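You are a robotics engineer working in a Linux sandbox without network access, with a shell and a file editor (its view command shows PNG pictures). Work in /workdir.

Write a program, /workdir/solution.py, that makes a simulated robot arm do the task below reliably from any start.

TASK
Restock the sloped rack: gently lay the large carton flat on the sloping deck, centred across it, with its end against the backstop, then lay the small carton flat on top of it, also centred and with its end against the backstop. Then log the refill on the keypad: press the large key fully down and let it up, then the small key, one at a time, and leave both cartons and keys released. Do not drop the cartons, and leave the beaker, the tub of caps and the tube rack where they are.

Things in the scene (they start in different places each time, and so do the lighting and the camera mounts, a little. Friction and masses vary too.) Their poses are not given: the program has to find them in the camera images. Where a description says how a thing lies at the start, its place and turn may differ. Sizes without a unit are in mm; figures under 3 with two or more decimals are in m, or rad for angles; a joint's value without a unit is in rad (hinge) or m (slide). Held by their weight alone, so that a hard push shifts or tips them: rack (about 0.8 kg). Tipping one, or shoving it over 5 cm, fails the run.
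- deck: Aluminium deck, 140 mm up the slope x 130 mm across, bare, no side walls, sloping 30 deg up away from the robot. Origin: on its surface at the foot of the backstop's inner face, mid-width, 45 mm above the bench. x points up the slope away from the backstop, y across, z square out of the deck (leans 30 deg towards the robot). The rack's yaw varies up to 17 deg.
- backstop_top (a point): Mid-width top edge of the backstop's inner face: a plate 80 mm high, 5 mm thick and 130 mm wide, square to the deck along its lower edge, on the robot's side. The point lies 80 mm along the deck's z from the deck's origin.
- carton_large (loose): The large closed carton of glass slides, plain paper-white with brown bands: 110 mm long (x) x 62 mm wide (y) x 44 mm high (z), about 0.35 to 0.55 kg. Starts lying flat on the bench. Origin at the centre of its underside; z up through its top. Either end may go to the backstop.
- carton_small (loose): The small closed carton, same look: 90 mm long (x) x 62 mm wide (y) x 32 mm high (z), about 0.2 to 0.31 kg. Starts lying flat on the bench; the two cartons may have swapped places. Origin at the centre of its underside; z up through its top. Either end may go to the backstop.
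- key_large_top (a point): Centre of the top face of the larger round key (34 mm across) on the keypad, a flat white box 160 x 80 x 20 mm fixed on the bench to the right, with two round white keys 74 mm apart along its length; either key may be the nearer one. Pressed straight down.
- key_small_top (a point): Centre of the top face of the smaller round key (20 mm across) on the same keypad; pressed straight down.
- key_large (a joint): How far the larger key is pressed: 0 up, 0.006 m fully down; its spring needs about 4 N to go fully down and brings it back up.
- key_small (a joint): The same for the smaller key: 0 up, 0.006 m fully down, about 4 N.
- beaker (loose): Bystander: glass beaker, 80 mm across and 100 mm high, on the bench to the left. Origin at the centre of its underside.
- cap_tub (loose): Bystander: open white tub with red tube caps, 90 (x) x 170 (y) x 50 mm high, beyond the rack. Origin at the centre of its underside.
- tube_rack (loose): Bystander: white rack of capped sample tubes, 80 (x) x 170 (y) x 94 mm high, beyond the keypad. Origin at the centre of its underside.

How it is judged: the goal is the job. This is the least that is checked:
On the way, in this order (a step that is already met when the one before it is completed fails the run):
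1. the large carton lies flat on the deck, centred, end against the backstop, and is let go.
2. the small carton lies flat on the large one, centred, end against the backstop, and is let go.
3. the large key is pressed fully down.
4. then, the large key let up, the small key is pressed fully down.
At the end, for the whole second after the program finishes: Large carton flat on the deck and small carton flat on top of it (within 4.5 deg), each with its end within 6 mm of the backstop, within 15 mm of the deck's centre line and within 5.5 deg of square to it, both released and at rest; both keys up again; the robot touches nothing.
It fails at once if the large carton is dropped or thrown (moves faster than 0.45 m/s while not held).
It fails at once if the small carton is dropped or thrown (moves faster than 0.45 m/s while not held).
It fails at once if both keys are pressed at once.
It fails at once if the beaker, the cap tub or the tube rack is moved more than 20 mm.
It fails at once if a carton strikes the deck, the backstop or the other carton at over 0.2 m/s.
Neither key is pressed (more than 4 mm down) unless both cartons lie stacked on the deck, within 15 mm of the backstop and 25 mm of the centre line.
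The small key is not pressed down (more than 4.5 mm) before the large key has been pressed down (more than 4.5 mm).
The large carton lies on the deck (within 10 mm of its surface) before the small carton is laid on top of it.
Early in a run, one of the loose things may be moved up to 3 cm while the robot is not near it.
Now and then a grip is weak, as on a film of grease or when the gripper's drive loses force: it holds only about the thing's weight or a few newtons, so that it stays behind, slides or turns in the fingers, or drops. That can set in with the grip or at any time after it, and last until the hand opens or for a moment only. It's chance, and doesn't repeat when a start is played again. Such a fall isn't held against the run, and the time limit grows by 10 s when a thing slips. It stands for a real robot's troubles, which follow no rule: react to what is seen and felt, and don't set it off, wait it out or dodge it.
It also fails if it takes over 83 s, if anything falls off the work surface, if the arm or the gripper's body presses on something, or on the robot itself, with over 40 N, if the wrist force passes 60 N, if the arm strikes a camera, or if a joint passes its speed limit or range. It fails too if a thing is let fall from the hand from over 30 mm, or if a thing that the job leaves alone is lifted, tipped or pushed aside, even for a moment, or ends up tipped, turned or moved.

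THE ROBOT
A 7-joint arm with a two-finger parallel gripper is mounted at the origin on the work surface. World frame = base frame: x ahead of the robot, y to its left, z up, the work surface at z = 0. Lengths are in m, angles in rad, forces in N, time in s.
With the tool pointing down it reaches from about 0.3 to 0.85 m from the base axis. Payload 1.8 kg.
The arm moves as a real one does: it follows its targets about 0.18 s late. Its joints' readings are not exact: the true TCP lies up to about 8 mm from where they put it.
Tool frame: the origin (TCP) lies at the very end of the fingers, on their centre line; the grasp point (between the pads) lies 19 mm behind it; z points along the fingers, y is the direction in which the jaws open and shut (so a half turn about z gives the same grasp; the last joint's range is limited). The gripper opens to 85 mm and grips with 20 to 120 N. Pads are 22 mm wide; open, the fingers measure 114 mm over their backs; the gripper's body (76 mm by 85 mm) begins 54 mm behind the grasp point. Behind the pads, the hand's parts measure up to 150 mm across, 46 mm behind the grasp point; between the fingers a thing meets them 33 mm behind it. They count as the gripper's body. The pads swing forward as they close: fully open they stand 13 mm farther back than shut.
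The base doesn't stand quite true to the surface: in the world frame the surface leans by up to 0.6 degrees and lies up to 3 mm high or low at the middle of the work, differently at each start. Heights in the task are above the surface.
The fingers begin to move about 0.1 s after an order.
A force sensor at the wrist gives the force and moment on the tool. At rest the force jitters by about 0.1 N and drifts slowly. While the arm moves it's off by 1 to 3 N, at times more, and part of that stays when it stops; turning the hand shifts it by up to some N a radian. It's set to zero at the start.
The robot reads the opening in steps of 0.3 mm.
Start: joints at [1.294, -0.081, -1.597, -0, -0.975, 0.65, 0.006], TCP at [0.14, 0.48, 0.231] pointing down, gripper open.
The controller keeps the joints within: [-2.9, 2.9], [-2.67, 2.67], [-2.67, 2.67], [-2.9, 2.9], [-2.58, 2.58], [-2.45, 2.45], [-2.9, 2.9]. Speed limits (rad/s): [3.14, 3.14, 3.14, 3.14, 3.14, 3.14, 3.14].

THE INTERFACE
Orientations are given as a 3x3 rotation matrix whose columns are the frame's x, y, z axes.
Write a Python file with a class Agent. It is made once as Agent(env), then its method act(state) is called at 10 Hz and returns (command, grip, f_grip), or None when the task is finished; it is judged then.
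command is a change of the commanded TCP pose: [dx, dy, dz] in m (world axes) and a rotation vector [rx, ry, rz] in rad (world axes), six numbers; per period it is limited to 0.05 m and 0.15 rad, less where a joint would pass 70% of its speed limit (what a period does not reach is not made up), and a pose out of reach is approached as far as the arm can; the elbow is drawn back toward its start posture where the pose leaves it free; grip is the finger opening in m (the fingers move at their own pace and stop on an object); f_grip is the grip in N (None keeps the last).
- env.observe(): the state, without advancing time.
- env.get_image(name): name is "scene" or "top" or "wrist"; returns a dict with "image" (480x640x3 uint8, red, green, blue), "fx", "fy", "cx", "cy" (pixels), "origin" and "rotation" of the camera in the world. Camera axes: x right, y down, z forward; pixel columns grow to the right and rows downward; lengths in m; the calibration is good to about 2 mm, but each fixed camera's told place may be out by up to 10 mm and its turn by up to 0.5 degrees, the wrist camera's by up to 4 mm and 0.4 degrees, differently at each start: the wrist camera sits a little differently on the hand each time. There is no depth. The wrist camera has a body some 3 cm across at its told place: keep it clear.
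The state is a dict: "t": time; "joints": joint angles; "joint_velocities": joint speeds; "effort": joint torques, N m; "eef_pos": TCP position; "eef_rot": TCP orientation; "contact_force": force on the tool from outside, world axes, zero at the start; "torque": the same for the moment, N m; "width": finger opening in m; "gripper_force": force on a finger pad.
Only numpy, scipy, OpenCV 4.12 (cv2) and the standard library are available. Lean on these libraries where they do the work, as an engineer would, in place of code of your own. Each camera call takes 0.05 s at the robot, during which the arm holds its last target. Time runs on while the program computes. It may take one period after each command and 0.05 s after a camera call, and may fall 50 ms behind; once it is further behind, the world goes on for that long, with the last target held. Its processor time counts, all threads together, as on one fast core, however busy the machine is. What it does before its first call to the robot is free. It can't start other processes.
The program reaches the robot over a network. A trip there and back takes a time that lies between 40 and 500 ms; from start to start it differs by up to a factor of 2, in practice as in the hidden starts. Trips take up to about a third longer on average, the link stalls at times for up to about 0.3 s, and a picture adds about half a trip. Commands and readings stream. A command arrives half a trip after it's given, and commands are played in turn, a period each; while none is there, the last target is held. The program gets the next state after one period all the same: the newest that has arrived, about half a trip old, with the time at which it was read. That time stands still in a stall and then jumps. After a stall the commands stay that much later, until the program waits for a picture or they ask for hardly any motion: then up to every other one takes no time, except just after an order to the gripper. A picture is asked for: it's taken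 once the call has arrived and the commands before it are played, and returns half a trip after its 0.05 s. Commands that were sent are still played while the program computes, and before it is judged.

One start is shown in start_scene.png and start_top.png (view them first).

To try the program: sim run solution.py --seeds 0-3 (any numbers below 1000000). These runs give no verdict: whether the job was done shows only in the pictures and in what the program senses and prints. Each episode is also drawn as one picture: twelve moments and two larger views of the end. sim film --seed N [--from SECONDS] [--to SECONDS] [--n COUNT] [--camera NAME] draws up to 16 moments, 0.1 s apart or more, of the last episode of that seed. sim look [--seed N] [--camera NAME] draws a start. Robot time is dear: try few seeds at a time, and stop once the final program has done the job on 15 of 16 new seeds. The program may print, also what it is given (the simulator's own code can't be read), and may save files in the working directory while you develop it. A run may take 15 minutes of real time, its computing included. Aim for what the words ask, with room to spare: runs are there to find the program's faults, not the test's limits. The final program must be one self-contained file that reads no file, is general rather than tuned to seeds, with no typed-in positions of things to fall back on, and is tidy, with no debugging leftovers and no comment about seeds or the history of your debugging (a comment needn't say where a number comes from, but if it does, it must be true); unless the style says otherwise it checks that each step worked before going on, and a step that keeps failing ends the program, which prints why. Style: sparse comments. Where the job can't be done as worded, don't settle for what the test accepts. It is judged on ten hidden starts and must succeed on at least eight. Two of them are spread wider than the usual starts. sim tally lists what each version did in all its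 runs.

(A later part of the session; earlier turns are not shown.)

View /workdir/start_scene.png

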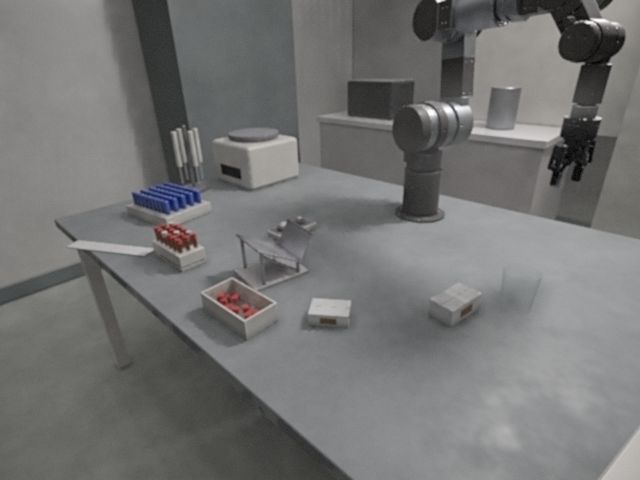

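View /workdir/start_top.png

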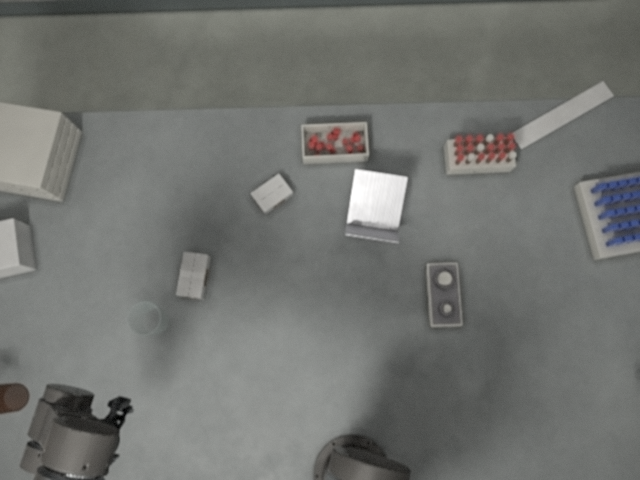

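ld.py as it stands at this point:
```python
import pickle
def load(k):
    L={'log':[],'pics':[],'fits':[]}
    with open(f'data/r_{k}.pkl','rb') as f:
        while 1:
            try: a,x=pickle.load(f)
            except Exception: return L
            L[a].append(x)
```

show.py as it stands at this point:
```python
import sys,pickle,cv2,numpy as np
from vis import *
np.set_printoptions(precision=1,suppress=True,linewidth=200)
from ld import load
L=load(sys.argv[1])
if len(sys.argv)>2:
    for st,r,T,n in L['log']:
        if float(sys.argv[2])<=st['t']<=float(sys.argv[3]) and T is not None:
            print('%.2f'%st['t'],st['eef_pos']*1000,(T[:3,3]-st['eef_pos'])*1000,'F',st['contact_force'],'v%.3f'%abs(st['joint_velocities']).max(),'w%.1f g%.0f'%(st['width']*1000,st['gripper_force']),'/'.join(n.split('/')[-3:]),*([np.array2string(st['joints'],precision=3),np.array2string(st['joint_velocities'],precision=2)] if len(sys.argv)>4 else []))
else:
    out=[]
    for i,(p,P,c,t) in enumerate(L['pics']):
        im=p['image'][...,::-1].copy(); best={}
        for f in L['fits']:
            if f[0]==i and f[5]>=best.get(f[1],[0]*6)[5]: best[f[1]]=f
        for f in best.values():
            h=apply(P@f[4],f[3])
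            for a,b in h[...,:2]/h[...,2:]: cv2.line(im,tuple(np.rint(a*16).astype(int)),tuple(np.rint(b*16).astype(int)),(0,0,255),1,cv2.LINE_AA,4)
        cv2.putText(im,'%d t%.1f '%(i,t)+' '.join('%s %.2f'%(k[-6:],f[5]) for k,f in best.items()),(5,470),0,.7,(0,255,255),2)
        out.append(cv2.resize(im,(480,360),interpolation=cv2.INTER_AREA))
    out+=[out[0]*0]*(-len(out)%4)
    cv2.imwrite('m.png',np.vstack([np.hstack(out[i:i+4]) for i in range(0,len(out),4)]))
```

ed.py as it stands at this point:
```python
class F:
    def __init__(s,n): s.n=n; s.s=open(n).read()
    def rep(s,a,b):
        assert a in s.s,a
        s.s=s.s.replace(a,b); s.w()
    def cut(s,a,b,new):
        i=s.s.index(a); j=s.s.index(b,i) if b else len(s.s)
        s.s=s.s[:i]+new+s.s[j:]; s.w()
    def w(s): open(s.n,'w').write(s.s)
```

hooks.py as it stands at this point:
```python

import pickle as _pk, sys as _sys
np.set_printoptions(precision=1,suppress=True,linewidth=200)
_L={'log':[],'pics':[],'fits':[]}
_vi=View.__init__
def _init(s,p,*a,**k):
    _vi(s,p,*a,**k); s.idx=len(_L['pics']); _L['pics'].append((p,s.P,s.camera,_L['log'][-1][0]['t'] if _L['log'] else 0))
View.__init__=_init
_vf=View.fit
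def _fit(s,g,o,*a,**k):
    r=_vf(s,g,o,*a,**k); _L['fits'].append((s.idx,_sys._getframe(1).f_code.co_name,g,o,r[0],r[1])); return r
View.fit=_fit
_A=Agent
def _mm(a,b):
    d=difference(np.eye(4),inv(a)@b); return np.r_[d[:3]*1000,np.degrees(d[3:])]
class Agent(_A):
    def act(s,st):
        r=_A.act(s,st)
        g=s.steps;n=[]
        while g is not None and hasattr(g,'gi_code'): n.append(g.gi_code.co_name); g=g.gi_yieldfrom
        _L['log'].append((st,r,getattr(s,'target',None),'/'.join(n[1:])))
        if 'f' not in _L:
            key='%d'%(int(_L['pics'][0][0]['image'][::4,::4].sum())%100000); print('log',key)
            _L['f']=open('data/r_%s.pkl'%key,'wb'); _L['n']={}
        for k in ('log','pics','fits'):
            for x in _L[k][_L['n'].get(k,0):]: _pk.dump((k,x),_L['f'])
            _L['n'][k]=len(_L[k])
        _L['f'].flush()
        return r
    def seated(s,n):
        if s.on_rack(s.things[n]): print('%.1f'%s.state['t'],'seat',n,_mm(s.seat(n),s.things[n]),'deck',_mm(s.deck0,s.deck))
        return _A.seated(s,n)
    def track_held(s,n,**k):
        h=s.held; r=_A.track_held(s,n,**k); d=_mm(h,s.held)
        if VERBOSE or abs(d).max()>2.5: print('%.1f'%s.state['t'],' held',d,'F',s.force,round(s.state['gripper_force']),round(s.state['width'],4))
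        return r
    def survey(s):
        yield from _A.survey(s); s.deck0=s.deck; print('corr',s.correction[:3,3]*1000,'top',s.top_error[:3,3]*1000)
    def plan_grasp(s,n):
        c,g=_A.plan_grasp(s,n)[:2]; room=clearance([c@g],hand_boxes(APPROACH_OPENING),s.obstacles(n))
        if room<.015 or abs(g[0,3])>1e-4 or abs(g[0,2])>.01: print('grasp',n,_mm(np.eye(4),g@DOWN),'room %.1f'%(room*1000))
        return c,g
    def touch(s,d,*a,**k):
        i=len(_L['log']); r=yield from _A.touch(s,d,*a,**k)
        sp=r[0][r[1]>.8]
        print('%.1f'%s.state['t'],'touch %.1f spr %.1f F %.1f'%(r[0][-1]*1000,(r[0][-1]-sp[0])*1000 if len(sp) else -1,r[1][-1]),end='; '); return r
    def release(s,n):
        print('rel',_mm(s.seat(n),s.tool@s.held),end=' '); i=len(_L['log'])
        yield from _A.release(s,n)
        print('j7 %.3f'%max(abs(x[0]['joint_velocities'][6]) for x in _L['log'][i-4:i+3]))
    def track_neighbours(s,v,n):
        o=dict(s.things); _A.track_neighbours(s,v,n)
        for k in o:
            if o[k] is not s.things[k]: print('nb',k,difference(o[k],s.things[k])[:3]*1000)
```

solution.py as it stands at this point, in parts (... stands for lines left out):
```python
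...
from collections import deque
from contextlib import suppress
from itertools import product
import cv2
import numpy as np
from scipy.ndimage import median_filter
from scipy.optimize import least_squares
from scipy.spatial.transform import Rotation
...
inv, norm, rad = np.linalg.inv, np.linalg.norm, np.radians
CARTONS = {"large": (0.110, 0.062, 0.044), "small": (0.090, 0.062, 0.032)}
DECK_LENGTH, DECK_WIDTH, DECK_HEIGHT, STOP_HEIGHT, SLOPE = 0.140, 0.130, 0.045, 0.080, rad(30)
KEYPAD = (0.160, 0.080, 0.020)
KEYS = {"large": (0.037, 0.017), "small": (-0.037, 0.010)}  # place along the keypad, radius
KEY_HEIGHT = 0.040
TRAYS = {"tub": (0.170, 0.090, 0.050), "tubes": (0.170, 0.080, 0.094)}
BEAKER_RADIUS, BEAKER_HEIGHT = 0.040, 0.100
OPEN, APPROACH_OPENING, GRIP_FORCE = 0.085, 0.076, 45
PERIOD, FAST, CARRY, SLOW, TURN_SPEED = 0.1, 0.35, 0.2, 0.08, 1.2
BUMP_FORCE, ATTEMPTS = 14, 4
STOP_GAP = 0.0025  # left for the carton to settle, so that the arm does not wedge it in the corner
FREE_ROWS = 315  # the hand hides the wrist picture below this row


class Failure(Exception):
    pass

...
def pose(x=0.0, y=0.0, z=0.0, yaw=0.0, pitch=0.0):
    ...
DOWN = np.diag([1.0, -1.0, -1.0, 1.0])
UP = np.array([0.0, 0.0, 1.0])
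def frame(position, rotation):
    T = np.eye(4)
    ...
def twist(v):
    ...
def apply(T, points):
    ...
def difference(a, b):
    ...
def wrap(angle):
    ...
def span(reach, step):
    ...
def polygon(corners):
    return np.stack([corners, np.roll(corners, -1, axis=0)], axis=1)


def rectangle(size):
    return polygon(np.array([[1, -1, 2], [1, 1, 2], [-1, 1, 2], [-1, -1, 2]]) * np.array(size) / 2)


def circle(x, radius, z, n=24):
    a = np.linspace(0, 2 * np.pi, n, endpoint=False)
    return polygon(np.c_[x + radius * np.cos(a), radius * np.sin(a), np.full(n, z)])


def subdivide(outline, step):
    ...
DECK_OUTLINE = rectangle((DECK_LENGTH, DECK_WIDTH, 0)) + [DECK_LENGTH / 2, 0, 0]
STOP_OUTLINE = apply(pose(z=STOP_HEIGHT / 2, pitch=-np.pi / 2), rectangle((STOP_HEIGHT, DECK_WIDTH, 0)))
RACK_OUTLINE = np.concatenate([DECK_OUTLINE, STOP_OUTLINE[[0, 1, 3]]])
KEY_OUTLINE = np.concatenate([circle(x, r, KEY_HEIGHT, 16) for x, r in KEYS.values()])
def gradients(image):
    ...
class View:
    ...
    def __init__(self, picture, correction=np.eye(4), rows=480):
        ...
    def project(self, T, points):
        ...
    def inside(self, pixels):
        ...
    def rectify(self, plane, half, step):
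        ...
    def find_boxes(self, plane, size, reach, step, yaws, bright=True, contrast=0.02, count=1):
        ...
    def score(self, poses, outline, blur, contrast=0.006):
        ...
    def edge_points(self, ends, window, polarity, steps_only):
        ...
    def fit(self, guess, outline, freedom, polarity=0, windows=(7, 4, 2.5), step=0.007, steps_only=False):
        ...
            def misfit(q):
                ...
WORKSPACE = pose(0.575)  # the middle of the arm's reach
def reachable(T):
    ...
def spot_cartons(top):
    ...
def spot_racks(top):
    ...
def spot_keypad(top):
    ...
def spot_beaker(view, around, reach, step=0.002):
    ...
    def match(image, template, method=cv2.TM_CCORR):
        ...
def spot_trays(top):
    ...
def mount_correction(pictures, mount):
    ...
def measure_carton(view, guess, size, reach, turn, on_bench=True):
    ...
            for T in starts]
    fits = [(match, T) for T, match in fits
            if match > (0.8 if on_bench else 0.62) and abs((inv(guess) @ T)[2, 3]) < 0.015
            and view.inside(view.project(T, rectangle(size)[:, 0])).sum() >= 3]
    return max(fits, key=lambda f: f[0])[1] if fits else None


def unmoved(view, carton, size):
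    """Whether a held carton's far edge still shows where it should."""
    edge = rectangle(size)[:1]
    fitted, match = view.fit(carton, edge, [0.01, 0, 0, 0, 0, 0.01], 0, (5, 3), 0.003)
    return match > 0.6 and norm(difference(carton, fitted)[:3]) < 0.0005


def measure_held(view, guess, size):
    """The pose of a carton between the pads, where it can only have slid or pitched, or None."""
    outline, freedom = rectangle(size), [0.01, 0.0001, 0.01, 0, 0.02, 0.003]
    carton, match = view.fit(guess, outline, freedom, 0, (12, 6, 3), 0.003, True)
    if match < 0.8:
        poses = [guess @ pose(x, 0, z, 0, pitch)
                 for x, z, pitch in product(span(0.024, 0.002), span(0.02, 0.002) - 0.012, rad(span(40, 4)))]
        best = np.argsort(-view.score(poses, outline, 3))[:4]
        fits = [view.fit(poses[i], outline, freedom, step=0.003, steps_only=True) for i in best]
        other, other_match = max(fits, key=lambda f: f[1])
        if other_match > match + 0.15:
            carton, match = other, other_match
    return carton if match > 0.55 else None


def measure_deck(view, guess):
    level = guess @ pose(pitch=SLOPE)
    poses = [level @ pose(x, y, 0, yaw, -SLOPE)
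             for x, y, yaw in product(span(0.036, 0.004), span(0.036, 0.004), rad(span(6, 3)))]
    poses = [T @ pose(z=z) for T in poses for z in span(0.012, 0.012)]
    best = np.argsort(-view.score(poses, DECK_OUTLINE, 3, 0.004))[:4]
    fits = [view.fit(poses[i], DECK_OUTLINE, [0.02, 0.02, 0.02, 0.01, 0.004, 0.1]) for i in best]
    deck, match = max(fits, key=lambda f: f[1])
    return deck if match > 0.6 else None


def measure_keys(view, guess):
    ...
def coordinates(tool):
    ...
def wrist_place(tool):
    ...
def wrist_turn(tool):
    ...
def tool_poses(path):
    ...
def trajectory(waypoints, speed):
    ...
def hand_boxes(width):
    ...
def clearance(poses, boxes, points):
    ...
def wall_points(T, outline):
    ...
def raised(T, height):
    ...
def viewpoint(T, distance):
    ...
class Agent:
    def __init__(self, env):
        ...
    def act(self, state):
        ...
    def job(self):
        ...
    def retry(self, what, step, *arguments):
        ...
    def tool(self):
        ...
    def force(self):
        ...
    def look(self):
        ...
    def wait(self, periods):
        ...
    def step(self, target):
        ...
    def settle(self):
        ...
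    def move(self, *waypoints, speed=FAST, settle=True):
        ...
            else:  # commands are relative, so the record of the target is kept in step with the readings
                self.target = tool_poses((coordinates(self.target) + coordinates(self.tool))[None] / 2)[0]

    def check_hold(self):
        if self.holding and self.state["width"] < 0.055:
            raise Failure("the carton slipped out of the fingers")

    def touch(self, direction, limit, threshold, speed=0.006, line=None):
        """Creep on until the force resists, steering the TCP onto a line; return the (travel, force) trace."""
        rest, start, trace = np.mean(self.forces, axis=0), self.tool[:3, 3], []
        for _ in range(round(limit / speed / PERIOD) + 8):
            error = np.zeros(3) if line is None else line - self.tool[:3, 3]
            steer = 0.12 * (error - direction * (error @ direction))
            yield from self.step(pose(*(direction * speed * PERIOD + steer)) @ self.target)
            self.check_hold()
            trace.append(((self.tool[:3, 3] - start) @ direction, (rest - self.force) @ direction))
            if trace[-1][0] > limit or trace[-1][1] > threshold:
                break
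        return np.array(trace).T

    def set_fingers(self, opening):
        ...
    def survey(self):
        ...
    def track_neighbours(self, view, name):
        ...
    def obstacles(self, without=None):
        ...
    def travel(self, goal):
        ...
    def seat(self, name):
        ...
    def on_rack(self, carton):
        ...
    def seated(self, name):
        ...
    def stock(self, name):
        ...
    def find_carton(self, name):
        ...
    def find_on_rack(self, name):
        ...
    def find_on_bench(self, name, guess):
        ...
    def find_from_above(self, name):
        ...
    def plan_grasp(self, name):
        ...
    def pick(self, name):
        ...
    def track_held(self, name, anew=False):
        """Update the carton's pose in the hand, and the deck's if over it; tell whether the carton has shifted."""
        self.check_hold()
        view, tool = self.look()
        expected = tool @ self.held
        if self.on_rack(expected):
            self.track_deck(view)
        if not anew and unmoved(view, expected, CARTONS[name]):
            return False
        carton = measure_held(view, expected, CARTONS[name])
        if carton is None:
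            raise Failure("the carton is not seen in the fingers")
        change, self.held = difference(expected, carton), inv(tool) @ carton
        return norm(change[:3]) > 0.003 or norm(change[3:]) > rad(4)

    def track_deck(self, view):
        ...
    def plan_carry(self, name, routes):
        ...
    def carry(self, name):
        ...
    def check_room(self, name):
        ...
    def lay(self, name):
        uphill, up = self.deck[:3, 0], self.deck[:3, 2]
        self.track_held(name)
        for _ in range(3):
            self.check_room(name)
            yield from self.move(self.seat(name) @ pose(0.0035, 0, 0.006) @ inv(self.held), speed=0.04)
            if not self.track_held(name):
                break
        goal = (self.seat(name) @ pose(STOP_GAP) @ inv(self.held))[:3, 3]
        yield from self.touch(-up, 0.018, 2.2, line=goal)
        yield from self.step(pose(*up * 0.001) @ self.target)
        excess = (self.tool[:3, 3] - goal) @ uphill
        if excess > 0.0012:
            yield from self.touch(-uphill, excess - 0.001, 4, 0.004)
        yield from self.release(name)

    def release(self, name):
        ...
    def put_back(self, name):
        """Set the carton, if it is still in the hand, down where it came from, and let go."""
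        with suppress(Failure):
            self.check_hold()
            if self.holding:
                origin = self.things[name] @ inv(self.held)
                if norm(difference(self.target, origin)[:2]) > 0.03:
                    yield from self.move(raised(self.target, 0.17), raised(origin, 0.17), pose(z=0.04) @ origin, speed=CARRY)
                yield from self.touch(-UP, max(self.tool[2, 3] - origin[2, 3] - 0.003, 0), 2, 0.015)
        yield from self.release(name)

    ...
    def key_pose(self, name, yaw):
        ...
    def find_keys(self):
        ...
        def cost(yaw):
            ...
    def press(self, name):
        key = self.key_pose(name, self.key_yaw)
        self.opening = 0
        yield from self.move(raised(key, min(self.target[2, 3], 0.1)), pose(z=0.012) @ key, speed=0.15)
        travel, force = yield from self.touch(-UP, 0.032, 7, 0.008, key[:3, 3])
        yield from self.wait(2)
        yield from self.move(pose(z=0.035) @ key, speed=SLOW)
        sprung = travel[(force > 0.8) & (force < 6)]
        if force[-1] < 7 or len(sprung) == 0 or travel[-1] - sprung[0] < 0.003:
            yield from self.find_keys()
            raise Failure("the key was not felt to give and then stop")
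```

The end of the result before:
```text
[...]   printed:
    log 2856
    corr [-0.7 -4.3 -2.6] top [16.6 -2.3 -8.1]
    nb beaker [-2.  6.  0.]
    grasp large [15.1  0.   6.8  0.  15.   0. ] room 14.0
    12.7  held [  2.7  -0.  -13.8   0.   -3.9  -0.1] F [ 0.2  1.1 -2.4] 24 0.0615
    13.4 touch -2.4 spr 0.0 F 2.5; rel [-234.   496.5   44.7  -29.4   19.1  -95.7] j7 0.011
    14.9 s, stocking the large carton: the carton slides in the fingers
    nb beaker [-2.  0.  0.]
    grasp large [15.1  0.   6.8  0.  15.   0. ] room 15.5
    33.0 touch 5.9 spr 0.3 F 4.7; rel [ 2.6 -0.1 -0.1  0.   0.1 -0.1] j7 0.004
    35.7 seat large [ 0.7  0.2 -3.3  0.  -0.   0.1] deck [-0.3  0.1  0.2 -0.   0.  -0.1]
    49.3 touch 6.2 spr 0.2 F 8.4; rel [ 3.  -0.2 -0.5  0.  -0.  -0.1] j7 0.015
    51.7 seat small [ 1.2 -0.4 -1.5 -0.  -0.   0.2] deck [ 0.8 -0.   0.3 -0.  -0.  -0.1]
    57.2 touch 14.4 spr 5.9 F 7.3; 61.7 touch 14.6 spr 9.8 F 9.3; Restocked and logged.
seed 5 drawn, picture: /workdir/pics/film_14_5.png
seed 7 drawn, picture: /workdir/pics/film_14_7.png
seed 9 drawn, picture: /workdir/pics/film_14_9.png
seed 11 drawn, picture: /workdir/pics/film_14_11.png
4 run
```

```bash
cd /workdir; cat > ph.py <<'E'
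import sys,numpy as np
from ld import load
from itertools import groupby
K=['put_back','release','lay','carry','pick','find_carton','press','find_keys','survey']
for k in sys.argv[1:]:
    L=load(k)['log']
    print(k,' '.join('%s@%.0f:%.0fN'%(n,g[0][0]['t'],max(np.linalg.norm(x[0]['contact_force']) for x in g)) for n,g in ((n,list(g)) for n,g in groupby(L,lambda x:next((q for q in K if q in x[3]),'')))))
E
python3 ph.py 65803 7183 27011 2856; python3 show.py 65803 37.6 39.4; python3 show.py 2856 11 14; python3 show.py 7183 43.5 45;  python3 show.py 2856
```

View /workdir/m.png

View /workdir/pics/film_14_5.png

```text
65803 survey@0:3N find_carton@4:2N pick@8:6N carry@12:5N lay@17:5N release@19:6N find_carton@21:3N pick@26:7N carry@30:4N lay@36:4N release@39:8N find_carton@40:2N find_keys@41:3N press@43:15N @53:2N
7183 survey@0:3N find_carton@4:3N pick@6:6N carry@11:6N lay@16:5N release@19:4N find_carton@20:4N pick@24:7N carry@28:4N lay@33:3N release@36:8N find_carton@37:2N find_keys@38:3N press@40:23N @50:2N
27011 survey@0:3N find_carton@4:3N pick@6:6N carry@10:6N lay@14:5N release@17:5N find_carton@18:3N pick@22:8N carry@26:4N lay@30:5N release@33:4N find_carton@34:3N find_keys@35:3N press@37:13N @47:2N
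2856 survey@0:2N find_carton@4:3N pick@6:3N put_back@13:4N find_carton@15:2N pick@18:7N carry@25:6N lay@31:5N release@33:8N find_carton@34:3N pick@38:7N carry@42:4N lay@47:8N release@49:9N find_carton@51:3N find_keys@52:4N press@54:14N @63:1N
37.62 [ 506.7 -143.8  108.7] [ 0.6  0.5 -1.8] F [ 0.1 -1.1 -2.2] v0.013 w60.9 g53 touch/touch/step
37.72 [ 506.8 -143.9  108.2] [ 0.7  0.7 -1.8] F [ 0.3 -1.1 -2.5] v0.014 w60.9 g53 touch/touch/step
37.82 [ 507.  -144.   107.6] [ 0.8  0.9 -1.7] F [ 0.3 -1.  -2.2] v0.016 w60.9 g53 touch/touch/step
37.92 [ 507.2 -144.1  107. ] [ 0.9  1.1 -1.7] F [ 0.2 -1.  -2.3] v0.013 w60.9 g53 touch/touch/step
38.02 [ 507.3 -144.3  106.4] [ 1.   1.3 -1.7] F [ 0.2 -0.9 -2.2] v0.017 w60.9 g53 touch/touch/step
38.12 [ 507.5 -144.5  105.9] [ 1.1  1.6 -1.7] F [ 0.1 -0.6 -2.5] v0.018 w60.9 g53 touch/touch/step
38.22 [ 507.8 -144.3  105.4] [ 1.1  1.5 -1.7] F [ 0.  -0.8 -2.1] v0.013 w60.9 g53 touch/touch/step
38.32 [ 508.2 -143.8  104.8] [ 1.1  1.  -1.6] F [ 0.  -1.  -2.4] v0.018 w60.9 g53 touch/touch/step
38.42 [ 508.6 -143.4  104.3] [ 0.9  0.6 -1.7] F [-0.3 -1.1 -1.9] v0.047 w60.9 g53 touch/touch/step
38.52 [ 509.  -143.4  104.2] [ 0.1  0.6 -0.7] F [-3.6 -1.2  2.4] v0.025 w60.9 g54 stock/lay/step
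38.62 [ 509.9 -143.4  104.2] [-0.8  0.6 -0.7] F [-4.3 -0.9  4.5] v0.019 w60.9 g54 release/set_fingers/wait
38.72 [ 510.5 -143.4  104.2] [-1.4  0.7 -0.7] F [-4.4 -0.7  6. ] v0.004 w60.9 g54 release/set_fingers/wait
38.82 [ 510.6 -143.4  104. ] [-1.6  0.7 -0.5] F [-0.  -1.6  0.1] v0.033 w63.3 g0 release/set_fingers/wait
38.92 [ 510.2 -143.3  103.4] [-1.2  0.5  0.1] F [ 0.1 -1.1 -0. ] v0.008 w77.1 g0 release/set_fingers/wait
39.02 [ 510.2 -143.2  103.4] [-1.1  0.5  0.1] F [ 0.2 -1.  -0.1] v0.007 w84.9 g0 release/set_fingers/wait
39.12 [ 510.2 -143.3  103.5] [-2.9  0.7  3.1] F [ 0.2 -1.1  0.4] v0.005 w84.9 g0 release/move/step
39.22 [ 510.2 -143.2  103.4] [-8.1  1.1 12.3] F [ 0.  -1.   0.1] v0.005 w84.9 g0 release/move/step
39.32 [ 509.7 -143.   103. ] [-14.6   1.6  24.7] F [ 0.3 -1.3  0.2] v0.028 w84.9 g0 release/move/step
11.06 [415.6 368.2  -3. ] [ 0.6 -0.4 -2.1] F [0.1 0.5 0.3] v0.023 w75.9 g0 move/settle/wait
11.17 [416.2 368.5  -3.5] [ 0.  -0.4 -0.8] F [0.1 1.  0.3] v0.008 w75.9 g0 pick/set_fingers/wait
11.27 [416.3 368.7  -3.6] [-0.1 -0.5 -0.8] F [0.3 1.  0.3] v0.006 w75.9 g0 pick/set_fingers/wait
11.37 [416.2 368.6  -3.8] [-0.  -0.4 -0.6] F [0.2 1.  0.3] v0.004 w69.0 g0 pick/set_fingers/wait
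11.47 [416.7 368.7  -3.4] [-0.5 -0.6 -1. ] F [ 1.6  1.3 -2.7] v0.085 w61.5 g50 pick/set_fingers/wait
11.57 [416.6 368.5  -3.6] [-0.4 -0.4 -0.7] F [ 0.4 -1.   2.5] v0.011 w61.5 g51 pick/set_fingers/wait
11.67 [416.6 368.6  -3.7] [-0.4 -0.5  1. ] F [ 0.6 -0.7  1.9] v0.004 w61.5 g51 pick/move/step
12.07 [416.7 368.7  -3.9] [-0.5 -0.7  6.2] F [1.5 0.1 2.2] v0.004 w61.8 g24 pick/move/step
12.17 [416.6 368.7  -4. ] [-0.4 -0.8 11.2] F [ 1.7 -0.1  2.4] v0.005 w61.8 g24 pick/move/step
12.27 [416.5 368.6  -4. ] [-0.2 -0.8 12.8] F [ 2.6  1.8 -0.6] v0.042 w61.8 g23 pick/move/step
12.37 [413.8 367.4  -1.9] [ 2.4  0.4 10.8] F [ 0.5  0.6 -1.5] v0.097 w61.8 g22 move/settle/wait
12.47 [413.8 367.8   2.7] [ 2.4 -0.   6.1] F [ 1.3  1.1 -1. ] v0.078 w61.8 g18 move/settle/wait
12.57 [413.5 367.5   5. ] [2.7 0.3 3.8] F [ 1.   1.1 -1.2] v0.034 w61.8 g18 move/settle/wait
12.67 [413.4 367.2   6.1] [ 1.4  0.3 -0.1] F [ 0.2  1.1 -2.4] v0.019 w61.5 g24 touch/touch/step
13.10 [414.8 367.7   8.5] [-0.  -0.2 -4. ] F [-0.5  1.5 -1.5] v0.003 w61.5 g24 touch/touch/step
13.20 [414.9 367.8   8.5] [-0.1 -0.3 -5.5] F [-0.7  1.6 -1.6] v0.004 w61.5 g24 touch/touch/step
13.30 [414.9 367.8   8.5] [-0.1 -0.3 -7. ] F [-0.7  1.5 -1.4] v0.005 w61.5 g24 touch/touch/step
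13.40 [415.1 367.9   8.5] [-0.3 -0.4 -7. ] F [-1.6  0.5  1. ] v0.015 w61.5 g24 release/set_fingers/wait
13.50 [416.5 368.9   7.7] [-1.7 -1.4 -6.2] F [-2.   1.4  2.9] v0.040 w61.5 g25 release/set_fingers/wait
13.60 [418.1 368.9   6.1] [-3.3 -1.5 -4.6] F [-0.5  1.2  0.2] v0.033 w68.4 g0 release/set_fingers/wait
13.70 [418.3 368.8   5.3] [-3.5 -1.3 -3.8] F [-0.2  1.1  0.1] v0.013 w75.9 g0 release/set_fingers/wait
13.80 [418.2 368.5   4.9] [-3.4 -1.1 -3.4] F [-0.1  1.1 -0. ] v0.006 w75.9 g0 release/set_fingers/wait
13.90 [418.3 368.6   4.8] [-3.5 -1.1  0.1] F [0.1 1.  0. ] v0.006 w75.9 g0 release/move/step
14.00 [418.2 368.6   4.7] [-3.4 -1.1 10.5] F [-0.   1.  -0.1] v0.003 w75.9 g0 release/move/step
43.67 [ 478.3 -414.2   27.7] [ 1.3 -0.2 -2.7] F [-2.5 -0.1  3.1] v0.004 w0.0 g2 touch/touch/step
43.77 [ 478.3 -414.2   27.6] [ 1.4 -0.3 -3.4] F [-2.6  0.1  4.4] v0.003 w0.0 g2 touch/touch/step
43.88 [ 478.3 -414.3   27.5] [ 1.3 -0.3 -3.4] F [-3.6  0.6  7.1] v0.003 w0.0 g4 retry/press/wait
43.98 [ 478.3 -414.2   27.4] [ 1.3 -0.3 -3.3] F [-4.1  1.1 10.5] v0.006 w0.0 g6 retry/press/wait
44.08 [ 478.3 -414.2   27.3] [ 1.3 -0.3 -1.2] F [-4.5  1.8 14.3] v0.005 w0.0 g7 press/move/step
44.17 [ 478.3 -414.3   27.2] [ 1.1 -0.3  4.9] F [-5.1  2.2 17.8] v0.006 w0.0 g9 press/move/step
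44.27 [ 478.3 -414.3   27.2] [ 1.  -0.3 12.9] F [-5.7  2.5 21.1] v0.005 w0.0 g11 press/move/step
44.38 [ 478.4 -414.3   27.2] [ 0.8 -0.3 20.9] F [-5.5  2.9 21.3] v0.002 w0.0 g11 press/move/step
44.48 [ 478.3 -414.3   27.2] [ 0.6 -0.3 28.9] F [-5.7  2.7 21.6] v0.003 w0.0 g11 press/move/step
44.58 [ 478.3 -414.2   27.4] [ 0.5 -0.3 34.6] F [-4.3  1.4 11.8] v0.032 w0.0 g6 press/move/step
44.67 [ 478.2 -414.2   29.2] [ 0.5 -0.3 34.8] F [-0.8 -2.2  1.6] v0.080 w-0.0 g1 press/move/step
44.77 [ 477.4 -413.2   37.3] [ 1.4 -1.3 26.7] F [-0.7 -0.9 -0.9] v0.138 w-0.0 g0 move/settle/wait
44.88 [ 477.8 -413.6   47.8] [ 0.9 -0.9 16.2] F [-0.7 -1.1  0.2] v0.111 w0.0 g0 move/settle/wait
44.98 [ 479.4 -414.8   56.9] [-0.6  0.3  7.1] F [-0.7 -1.5  0.2] v0.070 w0.0 g0 move/settle/wait
[ WARN:0@0.431] global loadsave.cpp:1063 imwrite_ Unsupported depth image for selected encoder is fallbacked to CV_8U.
```

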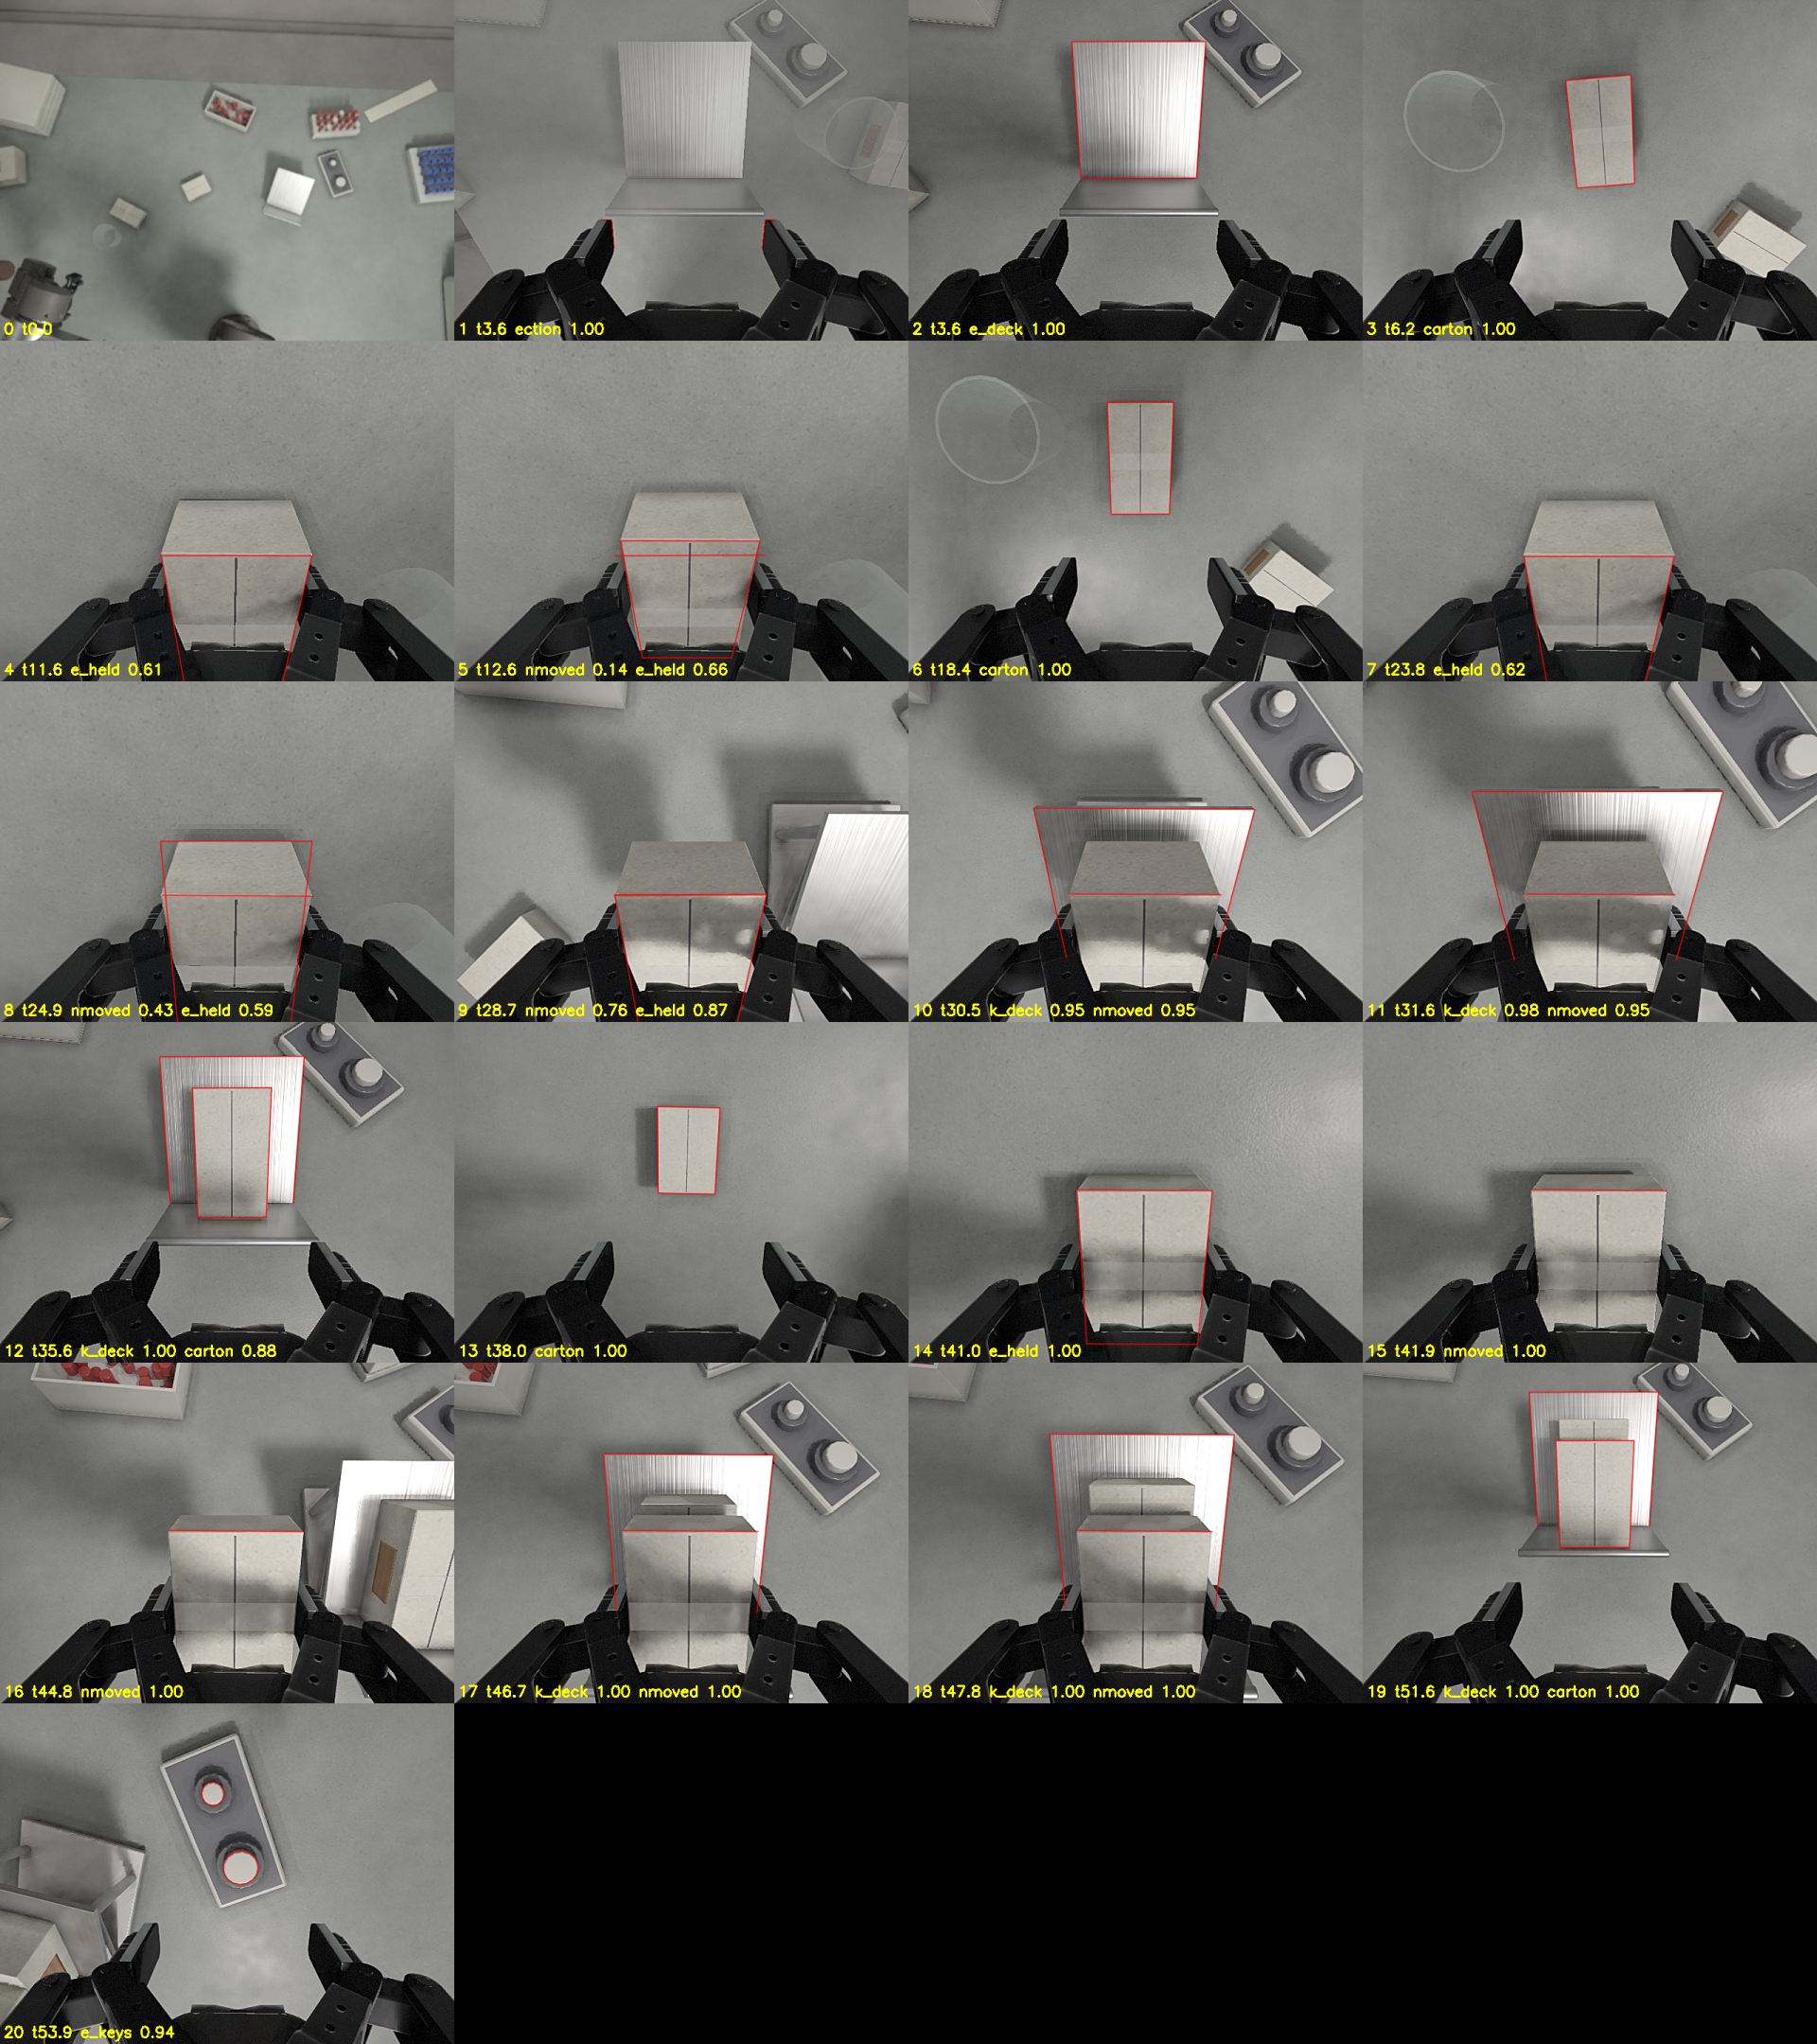

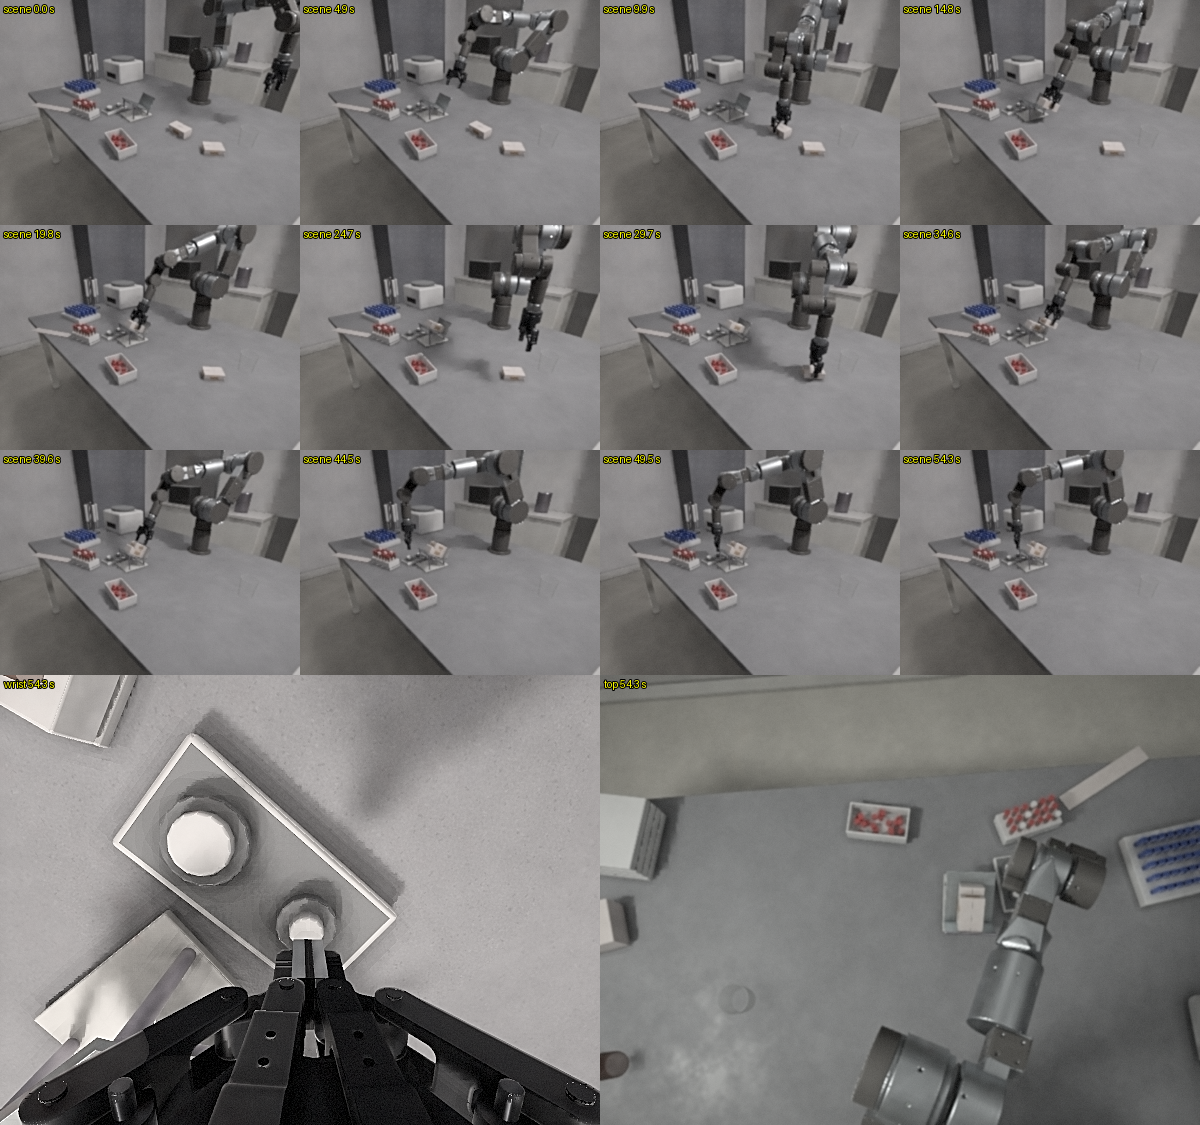

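```bash
cd /workdir; python3 - <<'E'
from ed import F
v=F('vis.py');c=F('ctl.py')
v.rep("def circle(",'''def end_face(size):
    return polygon(np.array([[1, -1, 0], [1, 1, 0], [1, 1, 2], [1, -1, 2]]) * np.array(size) / 2)


def circle(''')
v.rep("STOP_GAP = 0.0025","STOP_GAP = 0.002")
c.cut("def unmoved","def measure_deck",'''def unmoved(view, carton, size):
    """Whether the upper and lower edges of a held carton's far end still show where they should."""
    fitted, match = view.fit(carton, end_face(size)[[0, 2]], [0.01, 0, 0, 0, 0, 0.01], 0, (5, 3), 0.003)
    return match > 0.55 and norm(difference(carton, fitted)[:3]) < 0.0005


def measure_held(view, guess, size):
    """The pose of a carton between the pads, where it can only have slid or pitched, or None."""
    outline = np.concatenate([rectangle(size), end_face(size)[[0, 1, 3]]])
    freedom = [0.01, 0.0001, 0.01, 0, 0.02, 0.003]
    carton, match = view.fit(guess, outline, freedom, 0, (12, 6, 3), 0.003, True)
    if match < 0.7:
        poses = [guess @ pose(x, 0, z, 0, pitch)
                 for x, z, pitch in product(span(0.024, 0.002), span(0.02, 0.002) - 0.012, rad(span(40, 4)))]
        best = np.argsort(-view.score(poses, outline, 3))[:4]
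        fits = [view.fit(poses[i], outline, freedom, step=0.003, steps_only=True) for i in best]
        other, other_match = max(fits, key=lambda f: f[1])
        if other_match > max(match + 0.12, 0.5):
            return other
    return carton if match > 0.4 else None


''')
c.rep("pose(0.0035, 0, 0.006)","pose(0.003, 0, 0.005)")
c.rep("self.touch(-up, 0.018, 2.2, line=goal)","self.touch(-up, 0.016, 2, 0.004, goal)")
c.rep("pose(*up * 0.001)","pose(*up * 0.0012)")
c.rep("threshold, speed=0.006, line=None","threshold, speed, line=None")
c.rep("        yield from self.wait(2)\n","")
c.rep("0), 2, 0.015)","0), 3.5, 0.015)")
h=F('hooks.py')
h.rep("        g=s.steps;n=[]","""        key=int(_L['pics'][0][0]['image'][::4,::4].sum())%100000
        if r is not None and INJ.get(key) and s.holding:
            nm,y=INJ[key][0]
            if nm==s.cur and s.tool[2,3]>.03 and abs(_mm(s.seat(nm),s.tool@s.held)[1])<y: INJ[key].pop(0); s.inj=4; print('%.1f INJECT'%st['t'])
        if getattr(s,'inj',0): s.inj-=1; r=(r[0],.0645,r[2])
        g=s.steps;n=[]""")
h.rep("    def plan_grasp(s,n):\n","    def plan_grasp(s,n):\n        s.cur=n\n")
E
cat > mk.sh <<'E'
cat vis.py ctl.py > solution.py; (cat solution.py; echo "VERBOSE=${1:-0}"; echo "INJ={$2}"; cat hooks.py) > dev.py
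E
sh mk.sh 0 "65803:[('large',280),('small',165)],7183:[('large',60),('small',30)],27011:[('large',135)]"
cat > t6.py <<'E'
from solution import *
from ld import load
import sys
np.set_printoptions(precision=1,suppress=True)
for k in sys.argv[1:]:
    L=load(k); seen=set()
    for f in L['fits']:
        if f[1] in('measure_held','unmoved') and f[0] not in seen:
            seen.add(f[0]); p,P,c,t=L['pics'][f[0]]; v=View(p,inv(frame(p['origin'],p['rotation']))@c,FREE_ROWS)
            size=CARTONS['large' if f[3][0,0,0]>.05 else 'small']; M=[]; of=v.fit
            v.fit=lambda *a,**k:(r:=of(*a,**k),M.append(round(float(r[1]),2)))[0]
            u=unmoved(v,f[2],size); T=measure_held(v,f[2],size); d=difference(np.eye(4),inv(f[2])@T)
            print(k,f[0],u,d[:3]*1000,np.degrees(d[4]).round(1),M)
E
python3 t6.py 2856 65803 27011 8898 | paste - -; sim run dev.py --seeds 5,7,9
```

```text
2856 4 False [ 2.8 -0.1 -0.9] -0.6 [0.76, 0.85]	2856 5 False [ -0.1  -0.1 -10. ] 0.9 [0.33, 0.46, 0.86, 0.85, 0.91, 0.85]
2856 7 False [ 2.8 -0.1 -0.7] -0.8 [0.71, 0.88]	2856 8 False [ 1.7 -0.1 -0.1] -1.0 [0.74, 0.88]
2856 9 False [ 1.1 -0.   0.8] 0.5 [0.83, 0.95]	2856 10 True [-0.6  0.  -0.3] 0.2 [0.98, 0.96]
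2856 11 True [-0.7  0.  -0.3] 0.2 [0.98, 0.96]	2856 14 False [ 0.8  0.  -1.1] -0.5 [1.0, 0.81]
2856 15 True [-0.5 -0.  -0. ] 0.6 [1.0, 0.91]	2856 16 True [-0.4 -0.   0.1] 0.4 [0.95, 0.95]
2856 17 True [ 1.  -1.2  6.6] 1.2 [1.0, 0.78]	2856 18 True [-0.6 -0.  -0.3] 0.5 [1.0, 0.99]
65803 5 False [-1.  -0.  -0.4] -0.2 [1.0, 1.0]	65803 6 True [ 0.1  0.  -0.4] -0.3 [1.0, 1.0]
65803 7 True [-0.  0. -0.] -0.2 [0.88, 0.83]	65803 8 True [-0.  -0.  -0.3] -0.2 [1.0, 0.88]
65803 9 True [-0.   0.  -0.3] -0.2 [1.0, 0.93]	65803 13 False [ 0.6 -0.2 -0.8] 0.0 [0.74, 0.94]
65803 14 True [-0. -0.  0.] 0.2 [0.95, 0.91]	65803 15 False [-0.9  0.  -2.3] 2.2 [0.67, 0.83]
65803 16 True [-1.3 -0.   0.6] 1.9 [0.64, 0.85]	65803 17 True [-0.6  0.  -0.2] 0.7 [0.88, 0.9]
27011 4 True [-0.9 -0.1 -0.6] 0.6 [0.81, 0.92]	27011 5 True [-0.5 -0.2 -0.1] 0.2 [0.98, 0.92]
27011 6 True [-0.5  0.   0.5] 0.8 [0.69, 1.0]	27011 7 True [-0.6 -0.   0.4] 0.8 [0.98, 1.0]
27011 8 True [-0.6 -0.   0.5] 0.9 [0.9, 1.0]	27011 11 False [-4.  -0.   0.6] 3.6 [0.52, 0.95]
27011 12 False [-2.4 -0.   2.3] 3.9 [0.5, 0.84]	27011 13 False [-2.8 -0.   3. ] 4.7 [0.5, 0.76]
27011 14 False [-9.4 -0.  12.4] 18.9 [0.5, 0.69, 0.9, 0.81, 0.9, 0.8]	27011 15 False [-2.9 -0.   3.2] 4.9 [0.5, 0.8]
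8898 4 False [-2.3 -0.1 -0.4] 0.4 [0.64, 0.91]	8898 5 True [-0.1 -0.  -0. ] 0.1 [0.9, 0.89]
8898 6 True [-9.4  0.  11.4] 13.9 [0.76, 0.68, 0.9, 0.9, 0.9, 0.9]	8898 7 True [-0.3 -0.  -0.1] 0.6 [1.0, 0.91]
8898 8 True [-0.3 -0.   0.1] 0.6 [0.95, 0.9]	8898 11 False [-1.3 -0.1 -1.1] 0.9 [0.86, 0.96]
8898 12 True [-0.4 -0.1  0.3] 0.6 [0.93, 0.93]	8898 13 True [-7.9  0.1 11. ] 16.7 [0.6, 0.68, 0.9, 0.9, 0.9, 0.9]
8898 14 True [-0.6 -0.   0.4] 1.2 [0.69, 0.9]	8898 15 False [-0.5  0.   0.6] 1.3 [0.55, 0.83]
seed 5: ran (73.74 s, 0.56 s of it while the program computed)
  peaks (forces smoothed over 0.04 s; joint_speed as a share of its limit): {'wrist_N': 12.75, 'joint_speed': 0.49}
  printed:
    log 65803
    corr [-0.7  2.  -1.4] top [ 21.3 -14.   -6.9]
    13.3 INJECT
    rel [ -1.2 185.6  24.8   8.1   6.5  16.4] j7 1.420
    15.7 s, stocking the large carton: the carton slipped out of the fingers
    29.3 touch 3.7 spr 0.0 F 2.1; rel [ 2.4 -0.2  1.4  0.  -0.  -0.1] j7 0.002
    31.7 seat large [ 0.4 -0.6 -1.9 -0.   0.  -0.1] deck [ 0.2 -0.3 -0.7  0.   0.  -0. ]
    42.9 INJECT
    rel [ 21.  150.6  22.7   0.1  -0.1   0. ] j7 0.004
    45.8 s, stocking the small carton: the carton slipped out of the fingers
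    grasp small [0. 0. 3. 0. 0. 0.] room 10.6
    58.4 touch 5.9 spr 0.2 F 3.9; rel [ 2.2 -0.6 -0.5 -0.  -0.1 -0.1] j7 0.007
    60.8 seat small [ 0.8 -0.9 -2.2  0.  -0.  -0.3] deck [ 0.6 -0.3 -0.7  0.   0.   0.1]
    66.9 touch 15.8 spr 5.7 F 8.1; 71.4 touch 15.1 spr 5.9 F 8.0; Restocked and logged.
seed 7: ran (78.22 s, 3.82 s of it while the program computed)
  peaks (forces smoothed over 0.04 s; joint_speed as a share of its limit): {'wrist_N': 23.36, 'joint_speed': 0.67}
  printed:
    log 7183
    corr [ 1.3 -1.8  0.4] top [ 2.9  1.7 -6. ]
    15.1 INJECT
    15.8  held [-16.8  -0.  -17.3  -0.   -0.3   0.6] F [ 0.6 -0.2 -0.9] 50 0.0609
    18.2 touch 3.7 spr 1.3 F 4.1; 18.9 touch -0.7 spr -0.4 F 4.4; rel [ 4.2  0.4  7.9 -0.  -0.5 -0.1] j7 0.005
    21.2 seat large [-1.5  2.9  7.9  0.   0.   0.4] deck [ 1.3 -6.7 -8.9 -0.  -0.   0.6]
    27.0  held [0.1 0.1 2.  0.  5.4 0. ] F [-0.8 -1.7  4. ] 50 0.0612
    31.9  held [-8.   0.1  5.8  0.  10.2  0. ] F [-1.3 -1.5 -2. ] 50 0.0612
    34.1 INJECT
    36.1  held [-20.3  -0.    5.8   0.    7.7   0.1] F [-0.9 -0.5 -1.3] 48 0.0624
    41.7 touch 4.1 spr 3.8 F 2.1; rel [ 2.1  0.7 17.9 -0.2 -0.  -0.2] j7 0.059
    54.7 s, stocking the small carton: the carton is nowhere to be seen lying flat
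    59.0 seat small [ 17.7 -39.6   1.2  -0.    0.   -2. ] deck [ 11.4 -50.3 -15.9   3.   -0.1   8.7]
    grasp small [0. 0. 3. 0. 0. 0.] room -3.6
    rel [ 22.9 -40.7   2.8  -0.2  -0.5  -2. ] j7 0.258
    64.2 s, stocking the small carton: the fingers did not close on the carton
    65.3 seat small [ 13.1 -39.    2.4   0.   -0.   -0.3] deck [ 22.5 -63.7 -26.7   5.8  -0.1  15.5]
    grasp small [0. 0. 3. 0. 0. 0.] room 4.0
    rel [ 21.9 -42.6   5.   -0.6  -1.   -0.1] j7 0.130
    70.6 s, stocking the small carton: the fingers did not close on the carton
    71.7 seat small [ 15.5 -40.3 -10.3  -0.    0.    0.1] deck [ 37.  -81.5 -26.1   8.6  -0.3  24.5]
    grasp small [0. 0. 3. 0. 0. 0.] room 14.4
    rel [ 25.4 -46.1  -6.2  -0.8  -0.9   0.3] j7 0.134
    76.8 s, stocking the small carton: the fingers did not close on the carton
    Stopped: stocking the small carton keeps failing: the fingers did not close on the carton.
seed 9: ran (34.93 s, 1.04 s of it while the program computed)
  peaks (forces smoothed over 0.04 s; joint_speed as a share of its limit): {'wrist_N': 5.68, 'joint_speed': 0.49}
  printed:
    log 27011
    corr [-1.4 -1.7  0.2] top [-7.8 -3.6 -4.8]
    nb small [-6.9  1.2 -5.3]
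    grasp large [20.  0.  3.  0.  0.  0.] room 10.3
    12.3  held [ 1.4  0.1 -4.1 -0.  -4.1 -0. ] F [-0.9 -0.9 -4.2] 52 0.0612
    13.3 INJECT
    rel [18.2 30.7 19.3 -0.  -0.1 -0.1] j7 0.409
    15.5 s, stocking the large carton: the carton slipped out of the fingers
    16.7 seat large [ 20.1 -18.8  11.9   0.    0.    0.2] deck [-2.4 -6.3  0.7  0.  -0.   2.8]
    rel [ 20.8 -19.   11.9   0.   -0.1   0.2] j7 0.003
    21.6 s, stocking the large carton: the fingers did not close on the carton
    22.7 seat large [ 19.4 -19.2  11.8   0.   -0.    0.1] deck [-2.5 -6.3  0.8  0.  -0.   2.8]
    rel [ 19.5 -19.   11.8   0.   -0.1   0.1] j7 0.002
    27.6 s, stocking the large carton: the fingers did not close on the carton
    28.7 seat large [ 19.3 -19.1  12.    0.    0.    0.2] deck [-2.4 -6.2  0.9 -0.  -0.   2.9]
    rel [ 19.3 -18.9  11.9   0.   -0.1   0.1] j7 0.002
    33.6 s, stocking the large carton: the fingers did not close on the carton
    Stopped: stocking the large carton keeps failing: the fingers did not close on the carton.
seed 5 drawn, picture: /workdir/pics/film_17_5.png
seed 7 drawn, picture: /workdir/pics/film_17_7.png
seed 9 drawn, picture: /workdir/pics/film_17_9.png
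3 run
```

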